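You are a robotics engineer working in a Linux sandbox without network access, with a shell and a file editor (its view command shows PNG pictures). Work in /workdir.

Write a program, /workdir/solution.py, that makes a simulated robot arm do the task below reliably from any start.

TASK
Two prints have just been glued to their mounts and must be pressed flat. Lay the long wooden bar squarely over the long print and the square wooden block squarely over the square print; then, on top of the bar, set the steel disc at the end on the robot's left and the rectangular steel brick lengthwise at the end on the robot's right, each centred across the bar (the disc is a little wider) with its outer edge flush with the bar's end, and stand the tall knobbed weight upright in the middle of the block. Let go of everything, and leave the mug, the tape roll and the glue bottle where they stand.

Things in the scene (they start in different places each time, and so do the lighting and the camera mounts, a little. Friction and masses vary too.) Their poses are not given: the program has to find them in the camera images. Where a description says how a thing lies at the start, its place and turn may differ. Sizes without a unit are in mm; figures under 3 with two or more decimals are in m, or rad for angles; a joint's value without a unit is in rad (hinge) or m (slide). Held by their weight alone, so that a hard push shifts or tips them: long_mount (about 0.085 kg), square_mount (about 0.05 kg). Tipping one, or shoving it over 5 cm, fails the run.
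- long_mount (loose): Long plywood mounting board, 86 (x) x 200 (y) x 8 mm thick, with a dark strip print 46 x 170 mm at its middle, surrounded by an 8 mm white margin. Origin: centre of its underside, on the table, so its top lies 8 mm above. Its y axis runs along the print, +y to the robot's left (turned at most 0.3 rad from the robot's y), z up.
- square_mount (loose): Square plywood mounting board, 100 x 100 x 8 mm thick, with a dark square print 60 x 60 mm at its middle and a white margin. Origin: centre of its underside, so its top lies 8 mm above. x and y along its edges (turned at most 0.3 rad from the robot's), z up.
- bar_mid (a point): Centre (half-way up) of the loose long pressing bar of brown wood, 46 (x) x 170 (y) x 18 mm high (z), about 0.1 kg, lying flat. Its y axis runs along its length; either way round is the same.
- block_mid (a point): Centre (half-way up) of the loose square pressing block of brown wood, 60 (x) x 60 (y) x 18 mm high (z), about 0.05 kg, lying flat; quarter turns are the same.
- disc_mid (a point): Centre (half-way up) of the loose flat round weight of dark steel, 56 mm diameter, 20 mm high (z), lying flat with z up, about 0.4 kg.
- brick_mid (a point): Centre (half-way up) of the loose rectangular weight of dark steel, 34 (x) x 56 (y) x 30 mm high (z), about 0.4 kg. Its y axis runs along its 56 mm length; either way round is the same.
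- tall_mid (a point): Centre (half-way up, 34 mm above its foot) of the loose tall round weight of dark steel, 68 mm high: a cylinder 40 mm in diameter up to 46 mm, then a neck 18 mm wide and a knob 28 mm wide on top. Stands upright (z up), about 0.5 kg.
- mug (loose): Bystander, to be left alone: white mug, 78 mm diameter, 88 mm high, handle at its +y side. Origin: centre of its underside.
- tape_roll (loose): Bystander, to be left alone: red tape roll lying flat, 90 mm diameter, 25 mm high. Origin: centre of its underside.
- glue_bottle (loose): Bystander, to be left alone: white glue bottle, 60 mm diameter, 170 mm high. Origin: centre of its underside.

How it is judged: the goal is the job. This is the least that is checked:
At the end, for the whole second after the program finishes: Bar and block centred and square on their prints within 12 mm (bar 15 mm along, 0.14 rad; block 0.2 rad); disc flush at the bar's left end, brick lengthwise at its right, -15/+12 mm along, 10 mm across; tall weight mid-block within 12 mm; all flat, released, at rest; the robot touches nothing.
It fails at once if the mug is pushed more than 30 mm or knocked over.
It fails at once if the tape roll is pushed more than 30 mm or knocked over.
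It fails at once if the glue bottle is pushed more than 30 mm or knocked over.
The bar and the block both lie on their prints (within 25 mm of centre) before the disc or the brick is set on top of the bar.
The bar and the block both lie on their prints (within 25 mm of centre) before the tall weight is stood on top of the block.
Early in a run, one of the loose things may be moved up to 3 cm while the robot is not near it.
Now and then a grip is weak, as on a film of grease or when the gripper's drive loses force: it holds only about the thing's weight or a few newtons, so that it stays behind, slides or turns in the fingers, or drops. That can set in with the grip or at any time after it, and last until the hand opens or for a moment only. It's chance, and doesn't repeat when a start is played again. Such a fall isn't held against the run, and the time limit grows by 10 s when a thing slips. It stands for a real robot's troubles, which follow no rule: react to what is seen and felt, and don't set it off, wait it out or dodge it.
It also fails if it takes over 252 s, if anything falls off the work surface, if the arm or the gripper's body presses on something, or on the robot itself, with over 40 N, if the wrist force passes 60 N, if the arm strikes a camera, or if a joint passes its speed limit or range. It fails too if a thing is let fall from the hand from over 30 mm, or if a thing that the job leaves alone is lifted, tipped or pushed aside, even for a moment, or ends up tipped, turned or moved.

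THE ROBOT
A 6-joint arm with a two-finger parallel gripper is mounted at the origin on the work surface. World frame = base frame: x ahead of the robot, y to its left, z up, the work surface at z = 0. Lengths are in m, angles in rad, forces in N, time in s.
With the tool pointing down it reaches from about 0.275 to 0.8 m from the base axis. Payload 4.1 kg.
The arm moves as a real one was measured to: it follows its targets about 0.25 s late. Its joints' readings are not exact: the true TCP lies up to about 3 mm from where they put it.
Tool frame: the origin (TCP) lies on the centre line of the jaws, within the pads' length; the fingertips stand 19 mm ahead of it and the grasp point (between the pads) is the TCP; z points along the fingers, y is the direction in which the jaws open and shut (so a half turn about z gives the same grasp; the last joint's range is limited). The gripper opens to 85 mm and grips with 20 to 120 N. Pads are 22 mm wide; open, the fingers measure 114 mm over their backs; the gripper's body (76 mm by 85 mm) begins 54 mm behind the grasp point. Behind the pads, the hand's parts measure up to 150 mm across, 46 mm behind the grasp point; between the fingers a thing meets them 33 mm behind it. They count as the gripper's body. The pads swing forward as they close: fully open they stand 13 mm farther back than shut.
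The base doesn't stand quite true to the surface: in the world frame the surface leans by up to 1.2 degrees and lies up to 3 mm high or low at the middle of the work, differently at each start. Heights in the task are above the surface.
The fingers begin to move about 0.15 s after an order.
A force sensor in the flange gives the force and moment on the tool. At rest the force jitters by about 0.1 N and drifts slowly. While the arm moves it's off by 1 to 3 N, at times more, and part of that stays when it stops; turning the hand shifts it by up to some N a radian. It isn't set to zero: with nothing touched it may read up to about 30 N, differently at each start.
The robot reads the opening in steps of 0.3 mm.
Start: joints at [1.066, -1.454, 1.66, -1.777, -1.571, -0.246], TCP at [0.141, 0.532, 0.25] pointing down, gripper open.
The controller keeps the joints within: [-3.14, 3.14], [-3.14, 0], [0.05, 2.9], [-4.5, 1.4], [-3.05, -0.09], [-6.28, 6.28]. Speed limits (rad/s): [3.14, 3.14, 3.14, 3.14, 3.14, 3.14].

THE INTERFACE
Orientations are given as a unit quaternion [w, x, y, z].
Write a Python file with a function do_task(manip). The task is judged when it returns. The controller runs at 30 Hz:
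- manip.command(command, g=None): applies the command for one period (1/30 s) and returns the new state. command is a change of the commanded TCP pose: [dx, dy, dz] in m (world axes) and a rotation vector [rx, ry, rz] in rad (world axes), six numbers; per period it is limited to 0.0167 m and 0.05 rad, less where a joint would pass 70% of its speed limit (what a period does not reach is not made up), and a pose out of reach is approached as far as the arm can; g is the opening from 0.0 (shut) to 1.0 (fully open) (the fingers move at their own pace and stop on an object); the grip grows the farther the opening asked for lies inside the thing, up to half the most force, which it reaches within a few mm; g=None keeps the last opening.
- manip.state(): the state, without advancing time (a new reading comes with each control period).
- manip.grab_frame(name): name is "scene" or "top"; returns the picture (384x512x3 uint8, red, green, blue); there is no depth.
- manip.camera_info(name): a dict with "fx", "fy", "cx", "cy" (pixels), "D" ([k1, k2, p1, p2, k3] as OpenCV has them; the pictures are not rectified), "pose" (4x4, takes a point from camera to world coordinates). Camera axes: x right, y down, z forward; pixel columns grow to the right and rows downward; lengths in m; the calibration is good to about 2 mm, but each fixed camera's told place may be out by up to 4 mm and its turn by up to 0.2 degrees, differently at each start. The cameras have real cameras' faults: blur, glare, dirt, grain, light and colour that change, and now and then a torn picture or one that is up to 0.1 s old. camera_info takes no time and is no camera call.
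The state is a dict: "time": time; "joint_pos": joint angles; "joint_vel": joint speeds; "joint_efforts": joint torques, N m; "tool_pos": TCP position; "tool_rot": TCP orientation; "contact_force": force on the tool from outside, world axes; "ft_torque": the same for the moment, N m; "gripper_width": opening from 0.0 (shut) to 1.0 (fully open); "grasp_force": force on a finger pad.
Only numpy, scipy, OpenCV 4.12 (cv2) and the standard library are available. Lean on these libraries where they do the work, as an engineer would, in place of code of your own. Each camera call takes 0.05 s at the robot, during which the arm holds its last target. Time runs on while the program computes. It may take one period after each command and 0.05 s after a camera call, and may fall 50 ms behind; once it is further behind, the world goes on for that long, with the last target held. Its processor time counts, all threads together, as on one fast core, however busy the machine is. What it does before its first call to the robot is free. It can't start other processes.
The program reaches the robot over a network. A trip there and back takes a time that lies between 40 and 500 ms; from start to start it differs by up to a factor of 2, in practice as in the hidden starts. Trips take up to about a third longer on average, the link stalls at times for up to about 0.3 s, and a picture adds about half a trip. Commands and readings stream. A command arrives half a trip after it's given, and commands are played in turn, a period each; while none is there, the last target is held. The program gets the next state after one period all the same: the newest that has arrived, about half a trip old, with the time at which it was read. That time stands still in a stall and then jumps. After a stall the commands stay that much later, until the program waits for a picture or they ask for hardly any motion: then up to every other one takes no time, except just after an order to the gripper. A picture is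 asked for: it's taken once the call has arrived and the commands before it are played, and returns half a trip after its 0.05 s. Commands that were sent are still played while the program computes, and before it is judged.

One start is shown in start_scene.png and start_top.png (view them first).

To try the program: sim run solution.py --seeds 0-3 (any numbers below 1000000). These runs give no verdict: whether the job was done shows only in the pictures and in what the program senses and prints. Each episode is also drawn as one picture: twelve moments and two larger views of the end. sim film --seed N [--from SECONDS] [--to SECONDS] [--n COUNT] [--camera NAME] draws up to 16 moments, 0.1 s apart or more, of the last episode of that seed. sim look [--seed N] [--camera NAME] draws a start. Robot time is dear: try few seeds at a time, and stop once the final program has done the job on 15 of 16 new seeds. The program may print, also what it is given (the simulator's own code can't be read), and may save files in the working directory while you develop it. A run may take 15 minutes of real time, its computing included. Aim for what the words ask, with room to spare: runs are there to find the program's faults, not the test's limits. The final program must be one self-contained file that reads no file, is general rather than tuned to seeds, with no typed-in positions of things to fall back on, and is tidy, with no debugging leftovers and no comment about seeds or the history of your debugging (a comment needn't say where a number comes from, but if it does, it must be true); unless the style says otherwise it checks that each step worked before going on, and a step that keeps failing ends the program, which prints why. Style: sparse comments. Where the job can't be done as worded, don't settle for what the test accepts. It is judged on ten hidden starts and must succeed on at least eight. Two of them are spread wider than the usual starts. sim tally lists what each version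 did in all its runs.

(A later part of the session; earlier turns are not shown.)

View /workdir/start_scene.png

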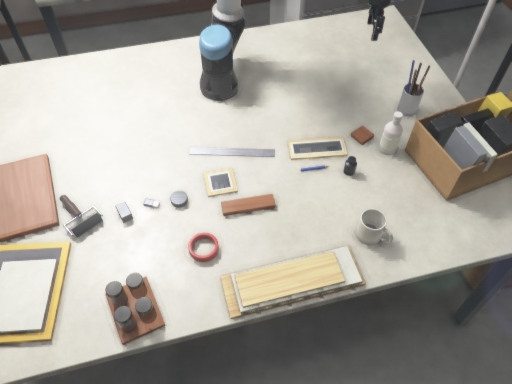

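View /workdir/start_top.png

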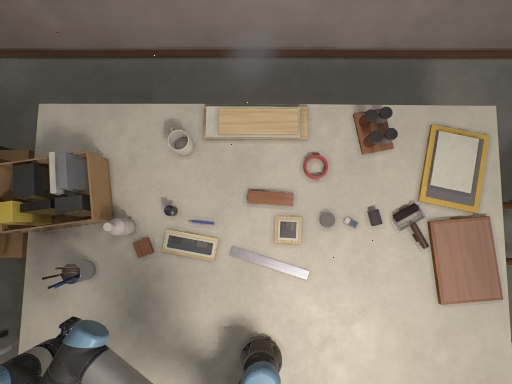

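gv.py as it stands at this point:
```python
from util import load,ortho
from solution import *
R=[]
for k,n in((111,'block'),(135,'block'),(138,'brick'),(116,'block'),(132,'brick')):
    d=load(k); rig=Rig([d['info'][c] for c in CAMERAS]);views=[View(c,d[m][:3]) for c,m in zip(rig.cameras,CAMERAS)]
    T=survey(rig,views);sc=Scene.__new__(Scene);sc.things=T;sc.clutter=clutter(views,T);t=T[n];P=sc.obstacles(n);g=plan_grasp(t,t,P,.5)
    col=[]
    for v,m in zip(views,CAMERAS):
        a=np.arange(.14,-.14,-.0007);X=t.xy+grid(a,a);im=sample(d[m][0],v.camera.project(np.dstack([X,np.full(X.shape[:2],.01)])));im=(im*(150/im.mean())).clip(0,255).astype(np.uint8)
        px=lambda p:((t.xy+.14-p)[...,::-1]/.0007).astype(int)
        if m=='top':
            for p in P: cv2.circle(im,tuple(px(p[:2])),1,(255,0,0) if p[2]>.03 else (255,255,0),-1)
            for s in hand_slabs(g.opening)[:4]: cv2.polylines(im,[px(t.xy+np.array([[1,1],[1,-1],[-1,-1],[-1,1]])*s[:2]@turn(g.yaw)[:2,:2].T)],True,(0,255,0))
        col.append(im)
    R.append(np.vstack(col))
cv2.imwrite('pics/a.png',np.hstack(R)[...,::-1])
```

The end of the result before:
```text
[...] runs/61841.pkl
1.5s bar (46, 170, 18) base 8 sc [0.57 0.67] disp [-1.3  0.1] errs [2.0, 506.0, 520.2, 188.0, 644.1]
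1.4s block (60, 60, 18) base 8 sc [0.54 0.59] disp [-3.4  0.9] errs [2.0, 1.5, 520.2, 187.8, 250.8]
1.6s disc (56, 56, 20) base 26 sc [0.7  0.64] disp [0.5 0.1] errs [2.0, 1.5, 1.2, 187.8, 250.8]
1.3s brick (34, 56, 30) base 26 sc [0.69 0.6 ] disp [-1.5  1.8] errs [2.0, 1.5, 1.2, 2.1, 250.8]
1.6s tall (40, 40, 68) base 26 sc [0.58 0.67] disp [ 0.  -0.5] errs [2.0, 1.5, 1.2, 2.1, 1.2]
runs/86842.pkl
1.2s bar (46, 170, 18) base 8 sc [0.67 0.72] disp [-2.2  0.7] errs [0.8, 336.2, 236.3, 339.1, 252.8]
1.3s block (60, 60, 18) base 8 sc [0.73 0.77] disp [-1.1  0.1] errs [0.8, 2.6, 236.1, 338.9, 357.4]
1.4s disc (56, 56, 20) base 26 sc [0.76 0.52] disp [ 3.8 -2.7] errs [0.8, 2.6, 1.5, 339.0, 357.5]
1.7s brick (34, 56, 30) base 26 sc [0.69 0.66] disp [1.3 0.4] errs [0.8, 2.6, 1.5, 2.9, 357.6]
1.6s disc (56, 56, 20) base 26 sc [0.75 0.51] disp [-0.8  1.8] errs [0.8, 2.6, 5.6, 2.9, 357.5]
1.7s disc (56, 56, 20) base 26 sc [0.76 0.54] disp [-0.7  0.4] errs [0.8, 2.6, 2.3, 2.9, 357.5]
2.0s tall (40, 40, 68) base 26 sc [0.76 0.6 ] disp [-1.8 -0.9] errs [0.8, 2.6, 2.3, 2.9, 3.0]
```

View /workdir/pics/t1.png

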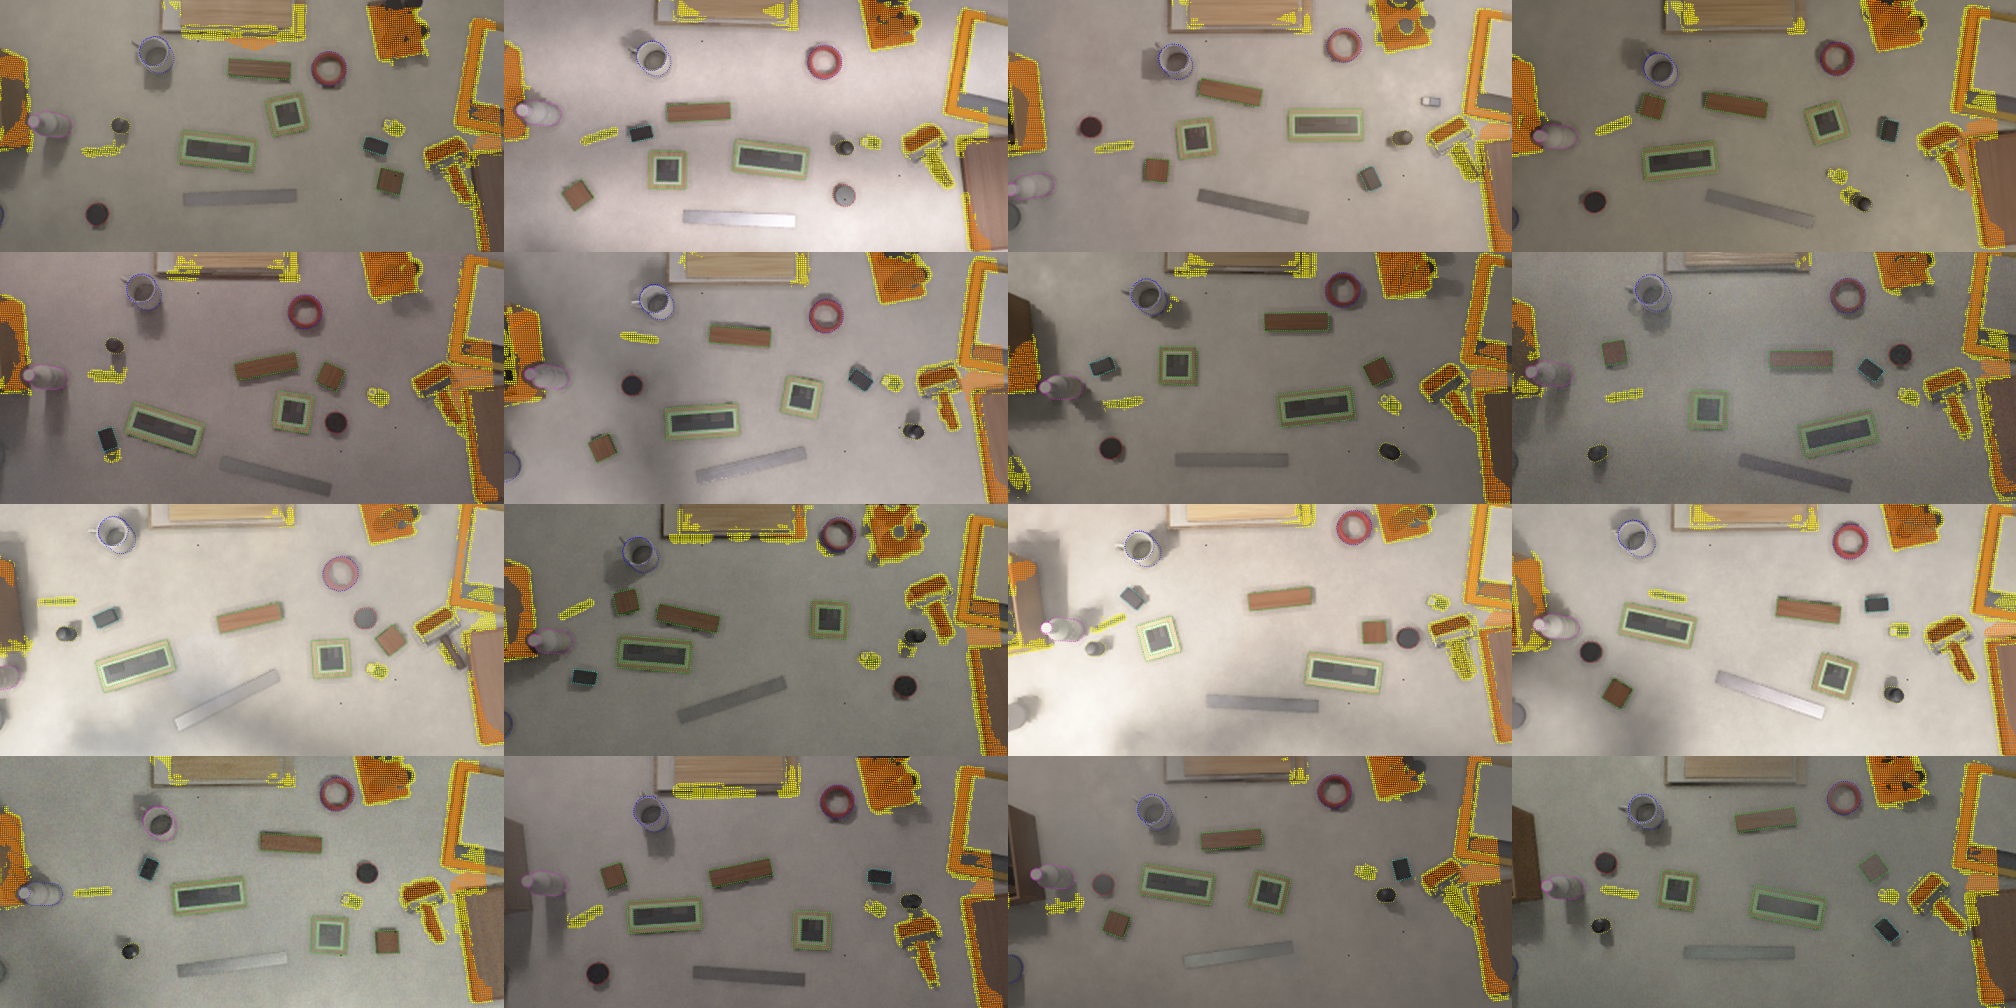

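```bash
cd /workdir; export OMP_NUM_THREADS=1; sed -i 's/        found = found \& on_table(view, (grey < 0.6) | (np.ptp(image, axis=2) > 0.15 \* grey), spread)/        coloured = (np.ptp(image, axis=2) > 0.15 * grey) \& (grey < 0.95)\n        found = found \& on_table(view, (grey < 0.6) | coloured, spread)/' solution.py; grep -n coloured solution.py; python3 tv.py | sort -n | awk '{printf "%s:",$1; for(i=NF-4;i<=NF;i++)printf " %s",$i; printf " | "}'; echo; sim run solution.py --seeds 2000-2003
```

```text
478:        coloured = (np.ptp(image, axis=2) > 0.15 * grey) & (grey < 0.95)
479:        found = found & on_table(view, (grey < 0.6) | coloured, spread)
0: 59/19 47/19 57/38 12/49 86/37 | 1: 99/19 99/19 35/38 28/37 24/37 | 2: 74/19 16/31 46/38 20/37 43/37 | 3: 99/19 32/19 44/38 15/37 94/37 | 4: 57/19 33/38 99/38 44/37 36/37 | 5: 76/19 35/19 42/38 34/37 23/37 | 6: 95/19 18/28 39/38 18/38 53/37 | 7: 93/19 51/19 26/38 6/37 67/37 | 100: 52/19 39/19 35/38 62/37 67/37 | 101: 57/19 36/30 63/38 26/37 40/37 | 102: 62/19 42/19 47/38 65/37 61/37 | 103: 70/19 42/42 75/38 40/37 43/37 | 104: 19/19 59/19 39/38 74/37 45/37 | 105: 77/19 22/19 60/38 38/37 40/37 | 106: 85/19 76/19 36/38 11/49 47/37 | 107: 72/19 41/19 25/38 23/57 92/37 | 108: 46/19 47/19 99/38 28/38 67/37 | 109: 72/19 69/19 72/38 19/37 54/37 | 110: 45/19 44/19 41/49 48/37 45/37 | 111: 73/19 6/19 99/38 36/37 99/37 | 112: 36/19 31/19 39/38 14/37 55/37 | 113: 99/19 84/19 79/38 36/37 46/37 | 114: 70/19 38/19 63/38 32/37 99/37 | 115: 99/19 51/19 33/42 74/37 99/37 | 116: 81/19 5/28 41/38 49/37 99/37 | 117: 21/19 31/19 45/38 31/37 40/37 | 118: 48/19 30/19 45/38 31/57 17/37 | 119: 32/19 79/19 26/38 23/37 92/37 | 120: 99/19 41/19 40/38 41/37 99/37 | 121: 94/19 50/19 88/38 21/37 37/37 | 122: 69/19 39/19 42/38 17/37 69/37 | 123: 99/19 48/19 30/38 31/37 63/37 | 124: 92/19 42/19 28/38 24/37 99/37 | 125: 35/19 93/19 48/38 31/38 99/37 | 126: 37/19 52/19 41/38 54/37 45/37 | 127: 92/19 41/19 40/42 25/37 39/37 | 128: 99/19 42/19 47/38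 55/37 99/37 | 129: 68/19 31/19 17/38 74/37 99/37 | 130: 74/19 41/38 55/38 -2/37 70/37 | 131: 53/19 36/19 60/38 27/37 99/37 | 132: 55/19 81/19 41/38 15/38 69/37 | 133: 71/19 33/19 31/38 74/37 40/37 | 134: 97/19 83/19 23/38 30/37 67/37 | 135: 84/19 19/38 40/38 18/38 23/37 | 136: 81/19 33/19 61/38 18/37 43/37 | 137: 28/19 43/19 40/38 36/37 66/37 | 138: 69/19 50/19 41/38 7/42 41/37 | 139: 93/19 21/28 50/38 74/37 99/37 | 
seed 2000: ran (139.22 s, 4.38 s of it while the program computed)
  peaks (forces smoothed over 0.04 s; joint_speed as a share of its limit): {'wrist_N': 18.66, 'joint_speed': 0.43}
  printed:
    tall: poor grip, 20 N at 39 mm
    done; offsets seen (mm): {'bar': 1.7, 'block': 0.7, 'disc': 2.0, 'brick': 2.3, 'tall': 2.1}
seed 2001: ran (140.76 s, 4.42 s of it while the program computed)
  peaks (forces smoothed over 0.04 s; joint_speed as a share of its limit): {'wrist_N': 20.87, 'joint_speed': 0.36}
  printed:
    bar: poor grip, 7 N at 46 mm
    done; offsets seen (mm): {'bar': 1.3, 'block': 3.6, 'disc': 1.4, 'brick': 2.6, 'tall': 1.5}
seed 2002: ran (139.67 s, 5.0 s of it while the program computed)
  peaks (forces smoothed over 0.04 s; joint_speed as a share of its limit): {'wrist_N': 21.78, 'joint_speed': 0.39}
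  printed:
    bar: something seems to have moved, looking again
    brick: slipped out of the fingers
    done; offsets seen (mm): {'bar': 2.7, 'block': 1.8, 'disc': 1.9, 'brick': 2.7, 'tall': 3.4}
seed 2003: ran (151.02 s, 3.95 s of it while the program computed)
  peaks (forces smoothed over 0.04 s; joint_speed as a share of its limit): {'wrist_N': 26.67, 'joint_speed': 0.44}
  printed:
    done; offsets seen (mm): {'bar': 2.2, 'block': 1.1, 'disc': 2.2, 'brick': 1.9, 'tall': 1.5}
seed 2000 drawn, picture: /workdir/pics/film_22_2000.png
seed 2001 drawn, picture: /workdir/pics/film_22_2001.png
seed 2002 drawn, picture: /workdir/pics/film_22_2002.png
seed 2003 drawn, picture: /workdir/pics/film_22_2003.png
4 run
```

```bash
cd /workdir; cat > ends.py <<'E'
import sys,glob,cv2,numpy as np
R=[]
for s in sys.argv[1:]:
    im=cv2.imread(sorted(glob.glob('pics/film_*_%s.png'%s))[-1])[675:]
    o=np.hstack([im[150:340,110:470],im[130:320,720:1100]]);o=(o*(140/o.mean())).clip(0,255).astype(np.uint8)
    o=cv2.resize(o,None,fx=2.4,fy=2.4,interpolation=cv2.INTER_CUBIC);cv2.putText(o,s,(5,25),0,.9,(0,0,255),2);R.append(o)
cv2.imwrite('pics/a.png',np.vstack(R))
E
python3 ends.py 2000 2001 2002 2003
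```

View /workdir/pics/a.png

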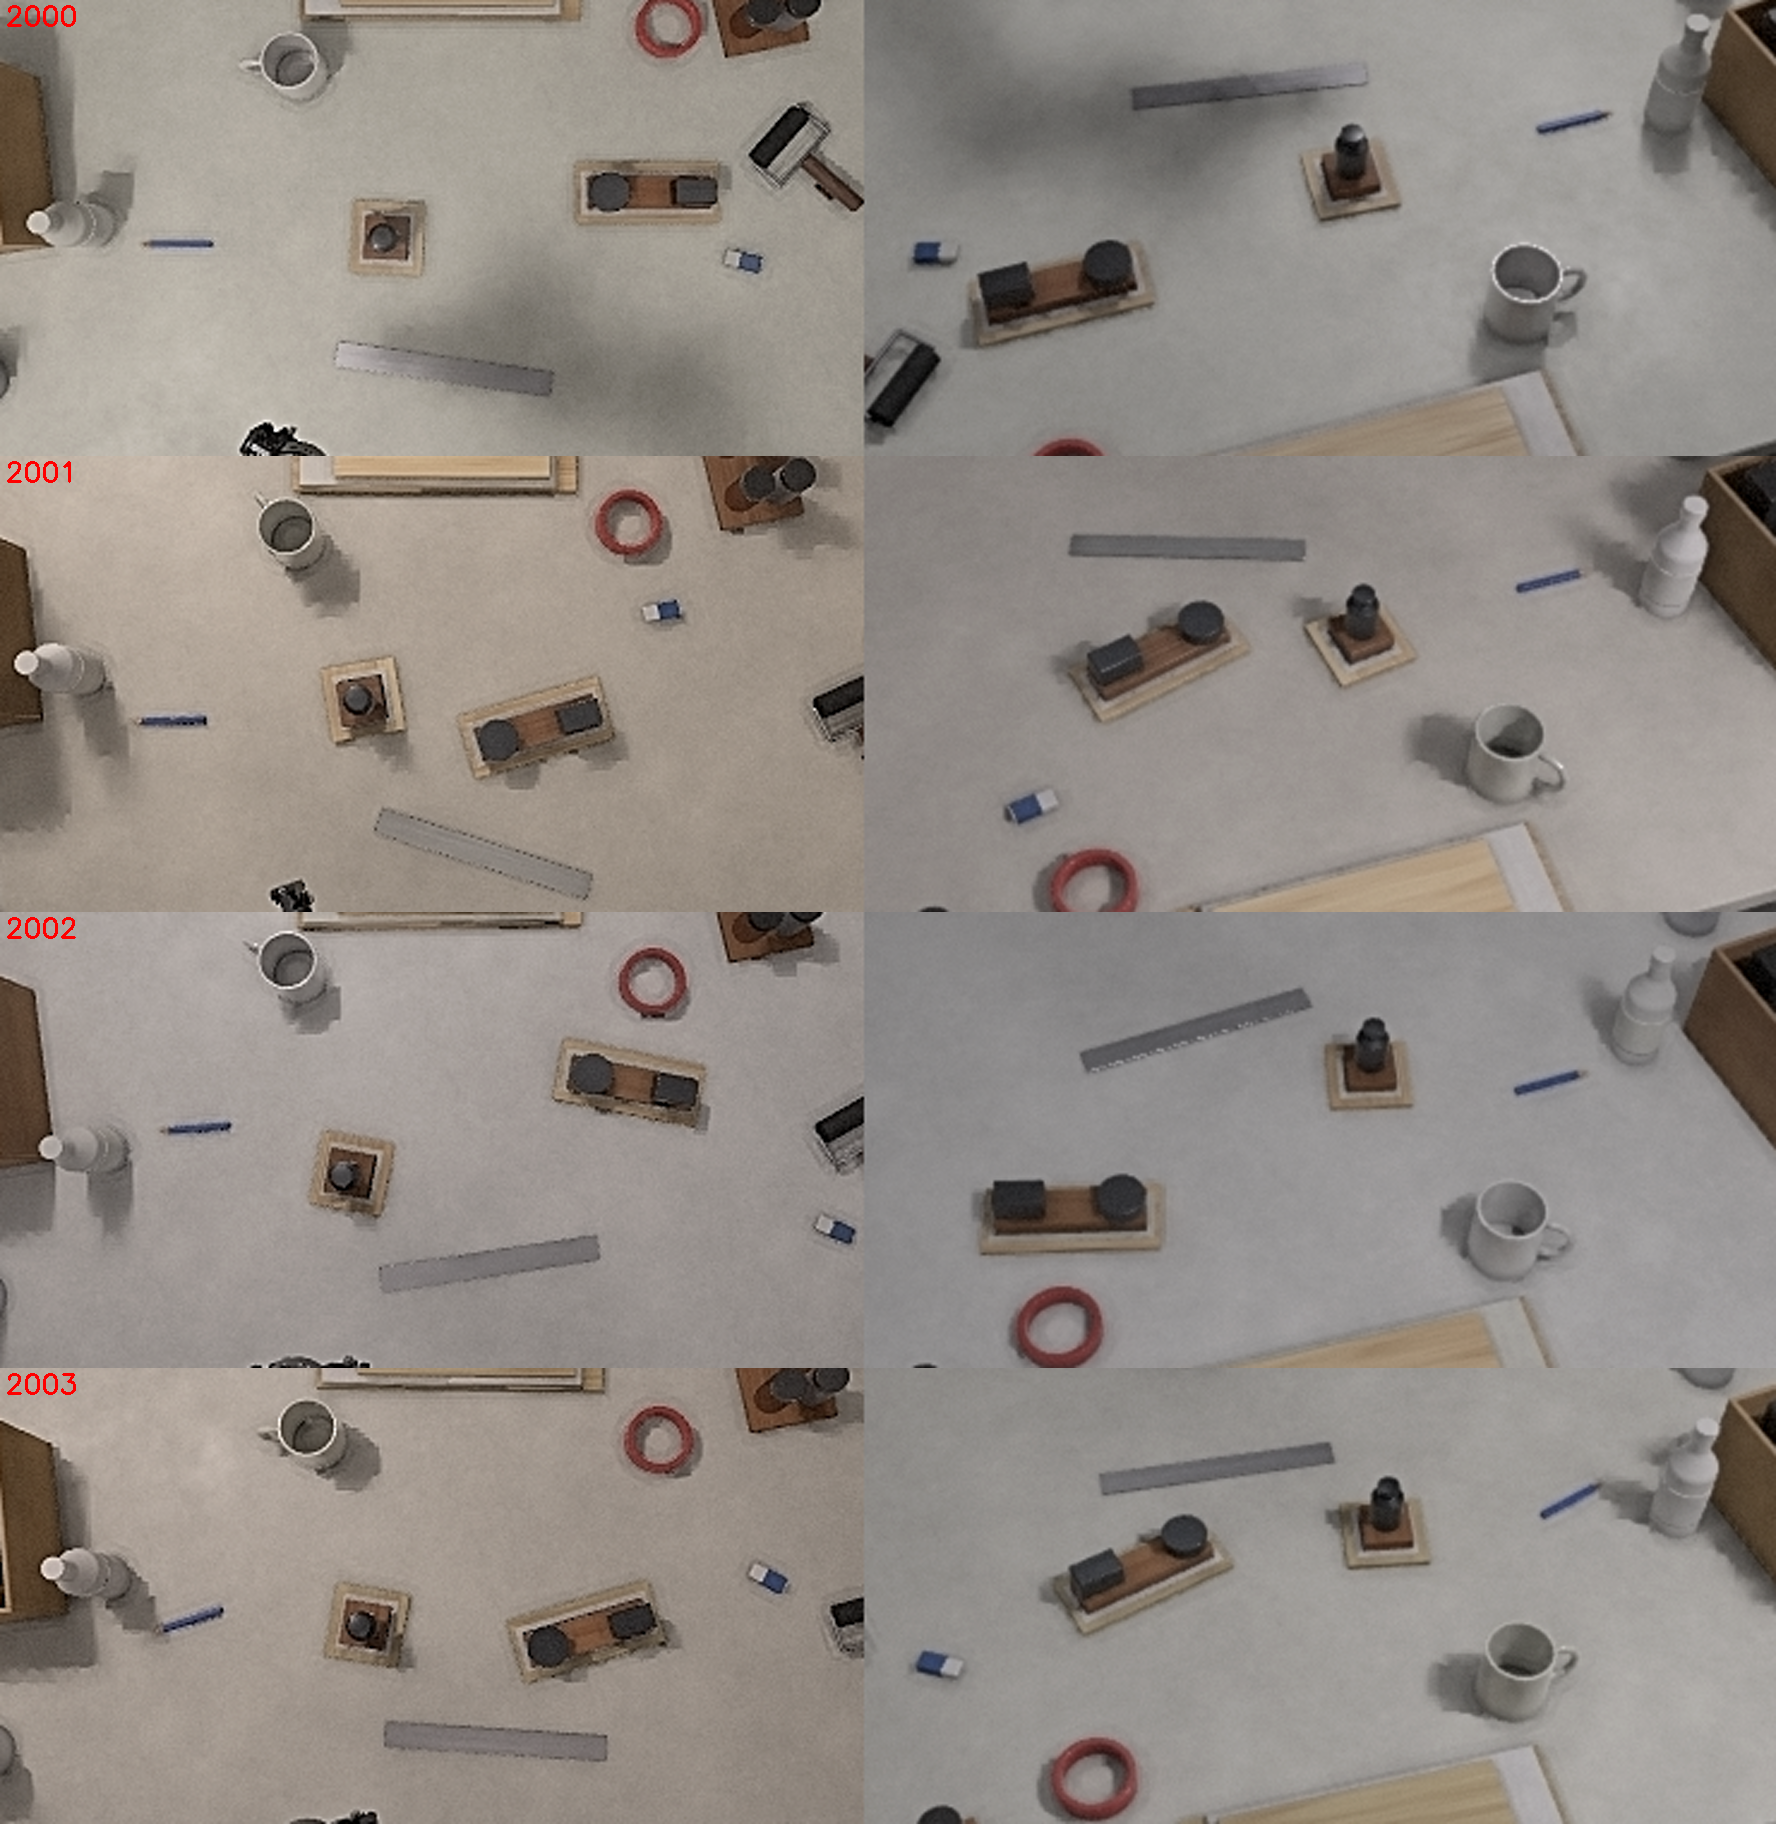

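```bash
cd /workdir; sim run solution.py --seeds 2004-2007; python3 ends.py 2004 2005 2006 2007
```

View /workdir/pics/a.png

```text
seed 2004: ran (152.15 s, 4.12 s of it while the program computed)
  peaks (forces smoothed over 0.04 s; joint_speed as a share of its limit): {'wrist_N': 16.61, 'joint_speed': 0.38}
  printed:
    done; offsets seen (mm): {'bar': 1.2, 'block': 0.9, 'disc': 1.2, 'brick': 1.7, 'tall': 1.6}
seed 2005: ran (140.47 s, 3.99 s of it while the program computed)
  peaks (forces smoothed over 0.04 s; joint_speed as a share of its limit): {'wrist_N': 31.7, 'joint_speed': 0.37}
  printed:
    block: poor grip, 15 N at 59 mm
    done; offsets seen (mm): {'bar': 1.6, 'block': 0.3, 'disc': 1.0, 'brick': 3.6, 'tall': 0.8}
seed 2006: ran (151.2 s, 4.3 s of it while the program computed)
  peaks (forces smoothed over 0.04 s; joint_speed as a share of its limit): {'wrist_N': 40.63, 'joint_speed': 0.39}
  printed:
    done; offsets seen (mm): {'bar': 0.6, 'block': 1.3, 'disc': 1.2, 'brick': 2.8, 'tall': 0.5}
seed 2007: ran (118.66 s, 4.24 s of it while the program computed)
  peaks (forces smoothed over 0.04 s; joint_speed as a share of its limit): {'wrist_N': 18.18, 'joint_speed': 0.4}
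  printed:
    done; offsets seen (mm): {'bar': 0.9, 'block': 0.7, 'disc': 2.0, 'brick': 2.1, 'tall': 1.6}
seed 2004 drawn, picture: /workdir/pics/film_26_2004.png
seed 2005 drawn, picture: /workdir/pics/film_26_2005.png
seed 2006 drawn, picture: /workdir/pics/film_26_2006.png
seed 2007 drawn, picture: /workdir/pics/film_26_2007.png
4 run
```

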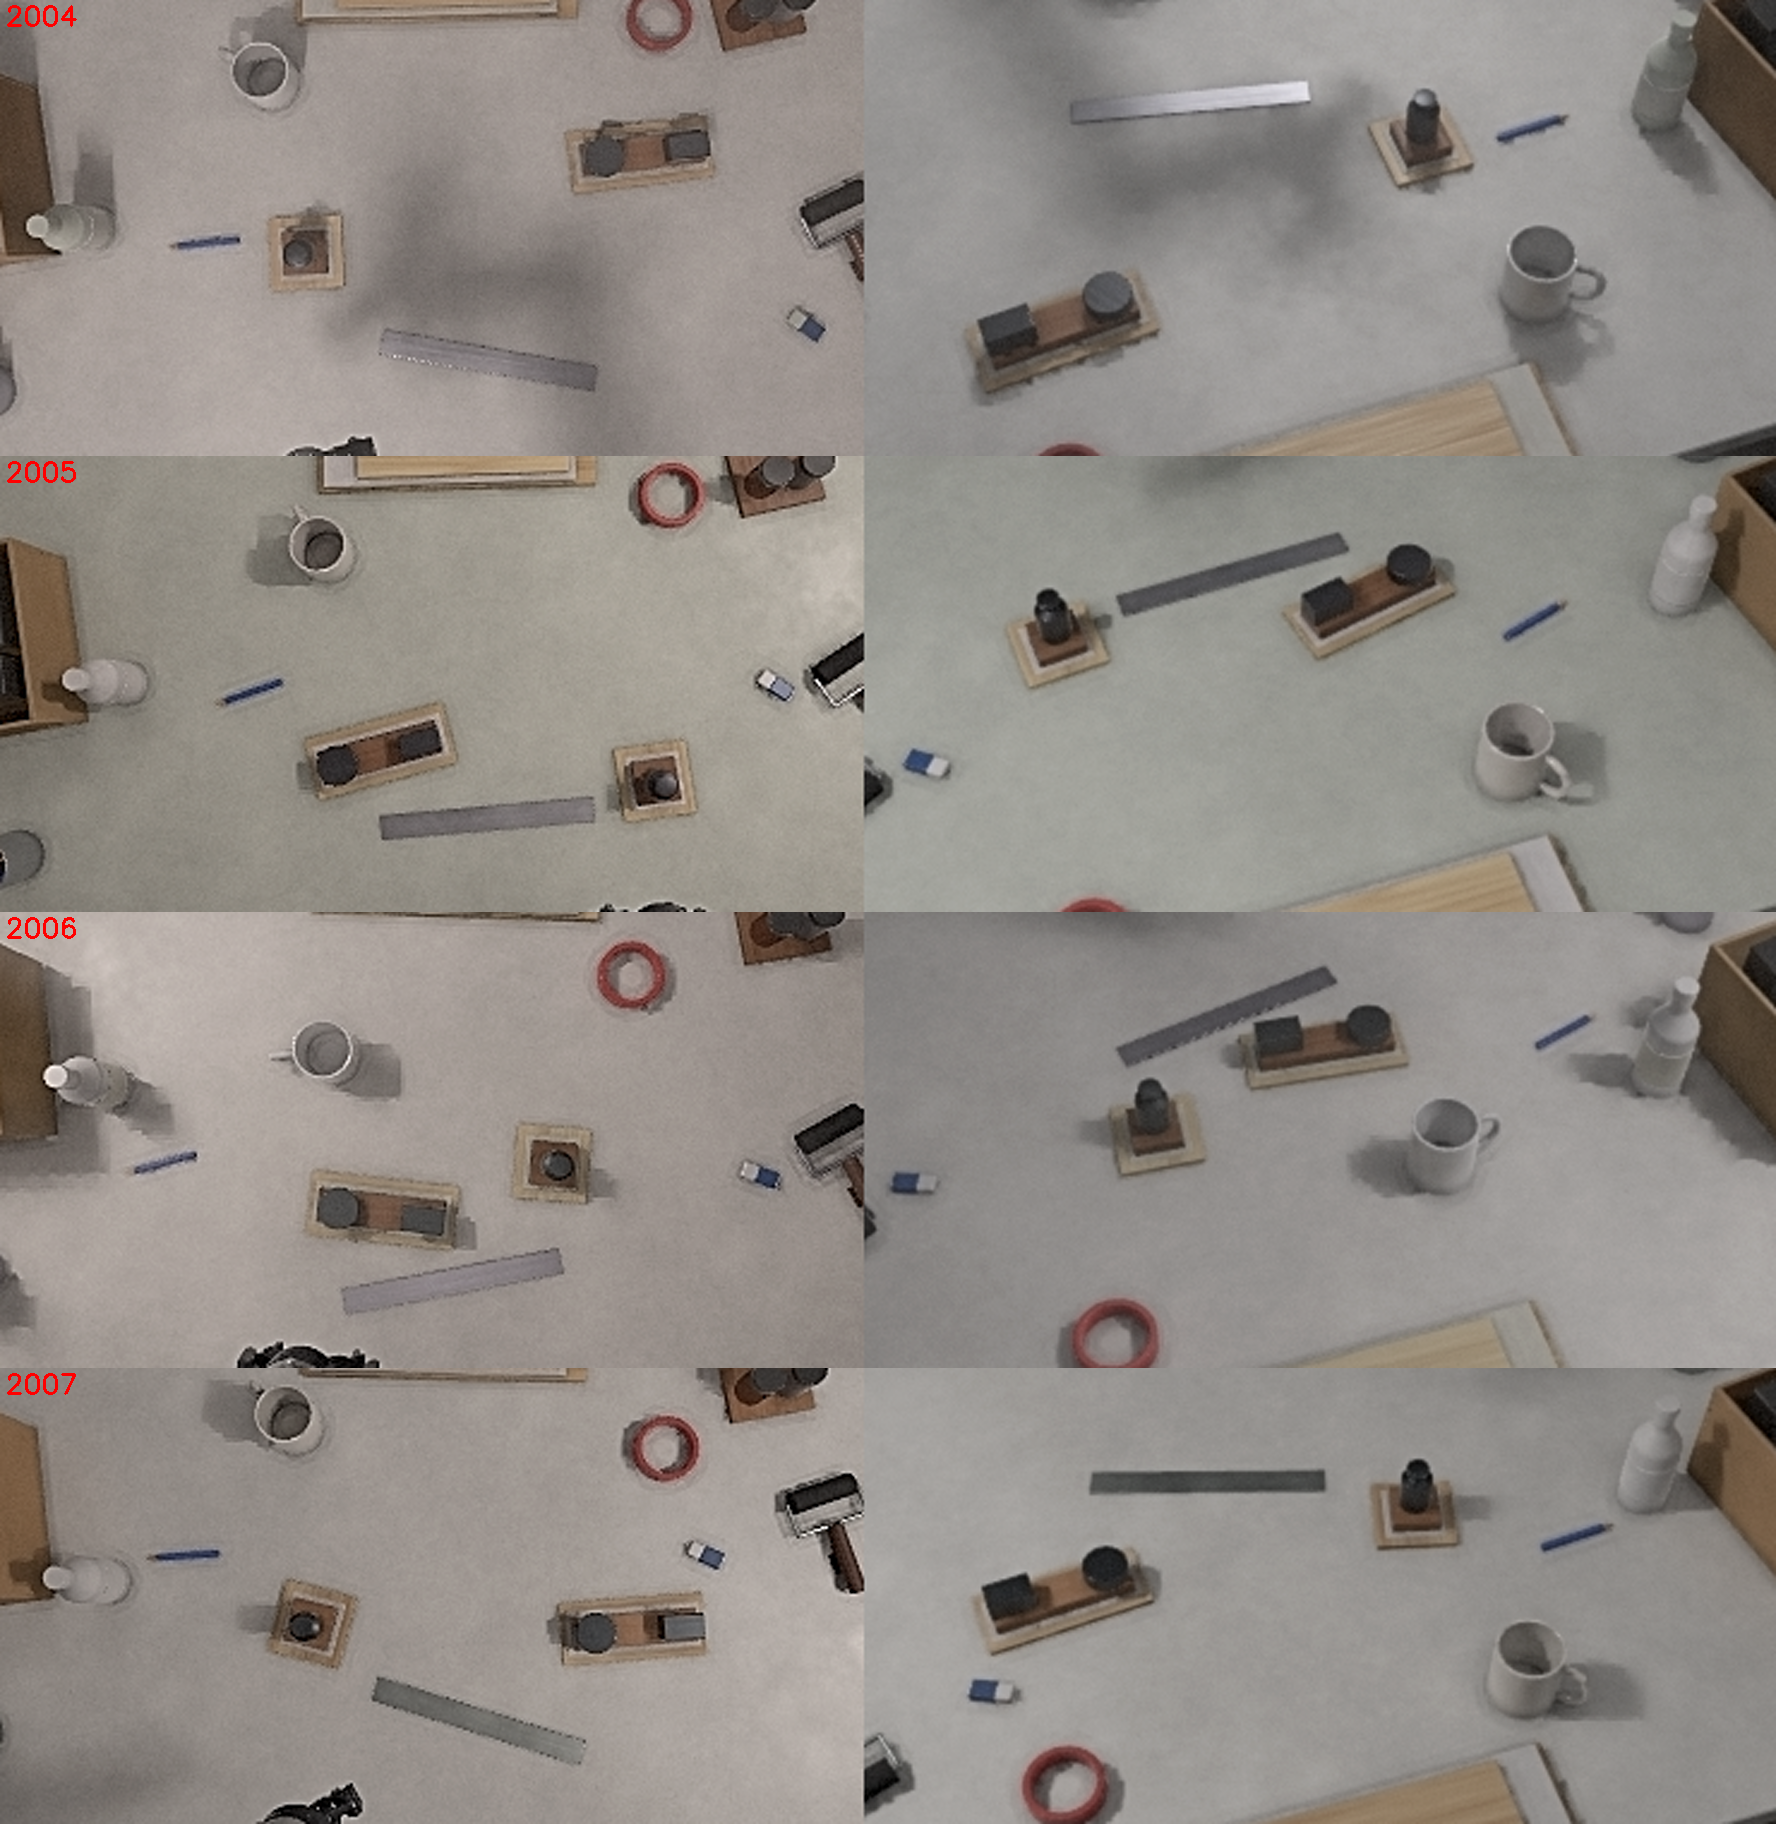

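```bash
cd /workdir; cat solution.py devtail.py > dev.py; sim run dev.py --seeds 2006; python3 - <<'E'
import pickle,numpy as np,glob,os
for p in sorted(glob.glob('/workdir/runs/*'),key=os.path.getmtime)[-3:]:
    d=pickle.load(open(p,'rb'));L=d['L'];F=np.array([l[2]['contact_force'] for l in L]);t=np.array([l[2]['time'] for l in L])
    dF=np.linalg.norm(F[30:]-F[:-30],axis=1)*(F[30:,2]>F[:-30,2]);print(p,[(round(t[i+30],1).item(),(F[i+30]-F[i]).round().tolist()) for i in range(40,len(dF)-40) if dF[i]>12 and dF[i]==dF[i-40:i+40].max()])
E
```

```text
seed 2006: ran (153.02 s, 5.18 s of it while the program computed)
  peaks (forces smoothed over 0.04 s; joint_speed as a share of its limit): {'wrist_N': 37.99, 'joint_speed': 0.39}
  printed:
     17.0 feel 4.3 7.4s
     22.8 pick bar [719.  23.] w 44.3/46 open 70 room 98 h 22.3 F 61 twist -0.23
     32.2 feel 1.7 6.4s
    runs/55645.pkl
     37.8 look 0.53 0.66 0.66 0.71 0.78 0.88 0.74 0.81 0.69 0.46 0.48 | bar (46, 170, 18) d=[18.5 -5.9] err 19.4 sc [0.64, 0.68]
     43.0 pick bar [415. 109.] w 44.3/46 open 70 room 98 h 22.3 F 60 twist -0.00
     50.6 feel 1.4 5.9s
     56.2 look 0.53 0.66 0.70 0.71 0.78 0.88 0.74 0.81 0.69 0.46 0.48 | bar (46, 170, 18) d=[0.  0.4] err 0.4 sc [0.7, 0.71]
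     62.3 pick block [555. 369.] w 58.0/60 open 84 room 31 h 19.7 F 64 twist 0.95
     73.3 feel 1.7 6.1s
     79.1 look 0.53 0.66 0.70 0.69 0.78 0.88 0.73 0.81 0.69 0.46 0.48 | block (60, 60, 18) d=[-1.1 -0.8] err 1.4 sc [0.7, 0.69]
     86.0 pick disc [ 495. -310.] w 53.5/56 open 80 room 39 h 20.5 F 62 twist 0.00
     97.4 feel 2.2 6.9s
    103.1 look 0.53 0.66 0.70 0.69 0.78 0.65 0.73 0.81 0.69 0.46 0.48 | disc (56, 56, 20) d=[ 0.3 -1. ] err 1.0 sc [0.68, 0.63]
    109.5 pick tall [ 617. -328.] w 37.3/40 open 64 room 80 h 42.7 F 60 twist 0.00
    121.9 feel 2.0 8.9s
    127.9 look 0.53 0.66 0.70 0.69 0.78 0.65 0.73 0.72 0.69 0.46 0.48 | tall (40, 40, 68) d=[-0.5 -0. ] err 0.5 sc [0.74, 0.69]
    133.6 pick brick [529. 230.] w 54.8/56 open 80 room 6 h 22.1 F 64 twist 0.19
    145.9 feel 2.1 9.7s
    151.5 look 0.53 0.66 0.70 0.69 0.78 0.65 0.66 0.72 0.69 0.46 0.48 | brick (34, 56, 30) d=[-2.6 -0. ] err 2.6 sc [0.69, 0.64]
    done; offsets seen (mm): {'bar': 0.4, 'block': 1.4, 'disc': 1.0, 'brick': 2.6, 'tall': 0.5}
seed 2006 drawn, picture: /workdir/pics/film_27_2006.png
1 run
/workdir/runs/5020.pkl [(15.7, [-5.0, 0.0, 18.0]), (30.0, [-10.0, -1.0, 29.0]), (51.5, [-5.0, -1.0, 20.0]), (63.0, [-4.0, -1.0, 12.0]), (73.3, [-4.0, -1.0, 16.0]), (85.7, [-4.0, -1.0, 11.0]), (94.4, [-12.0, -1.0, 35.0]), (106.2, [-5.0, -2.0, 17.0]), (117.4, [-9.0, 5.0, 28.0]), (139.3, [-6.0, -1.0, 24.0]), (174.4, [-1.0, 3.0, 14.0]), (197.1, [-4.0, 2.0, 18.0]), (222.7, [-4.0, 2.0, 22.0])]
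/workdir/runs/22665.pkl [(15.7, [-4.0, 1.0, 16.0]), (74.3, [-2.0, 2.0, 15.0]), (147.1, [-2.0, 2.0, 12.0])]
/workdir/runs/55645.pkl [(17.1, [-4.0, 0.0, 13.0]), (32.2, [-12.0, -0.0, 37.0]), (42.7, [-5.0, 0.0, 12.0]), (50.6, [-13.0, -1.0, 38.0]), (73.2, [-9.0, 5.0, 29.0]), (85.6, [-4.0, 4.0, 15.0]), (97.4, [-3.0, -2.0, 25.0]), (121.9, [-5.0, 3.0, 23.0]), (145.9, [-8.0, 1.0, 30.0])]
```

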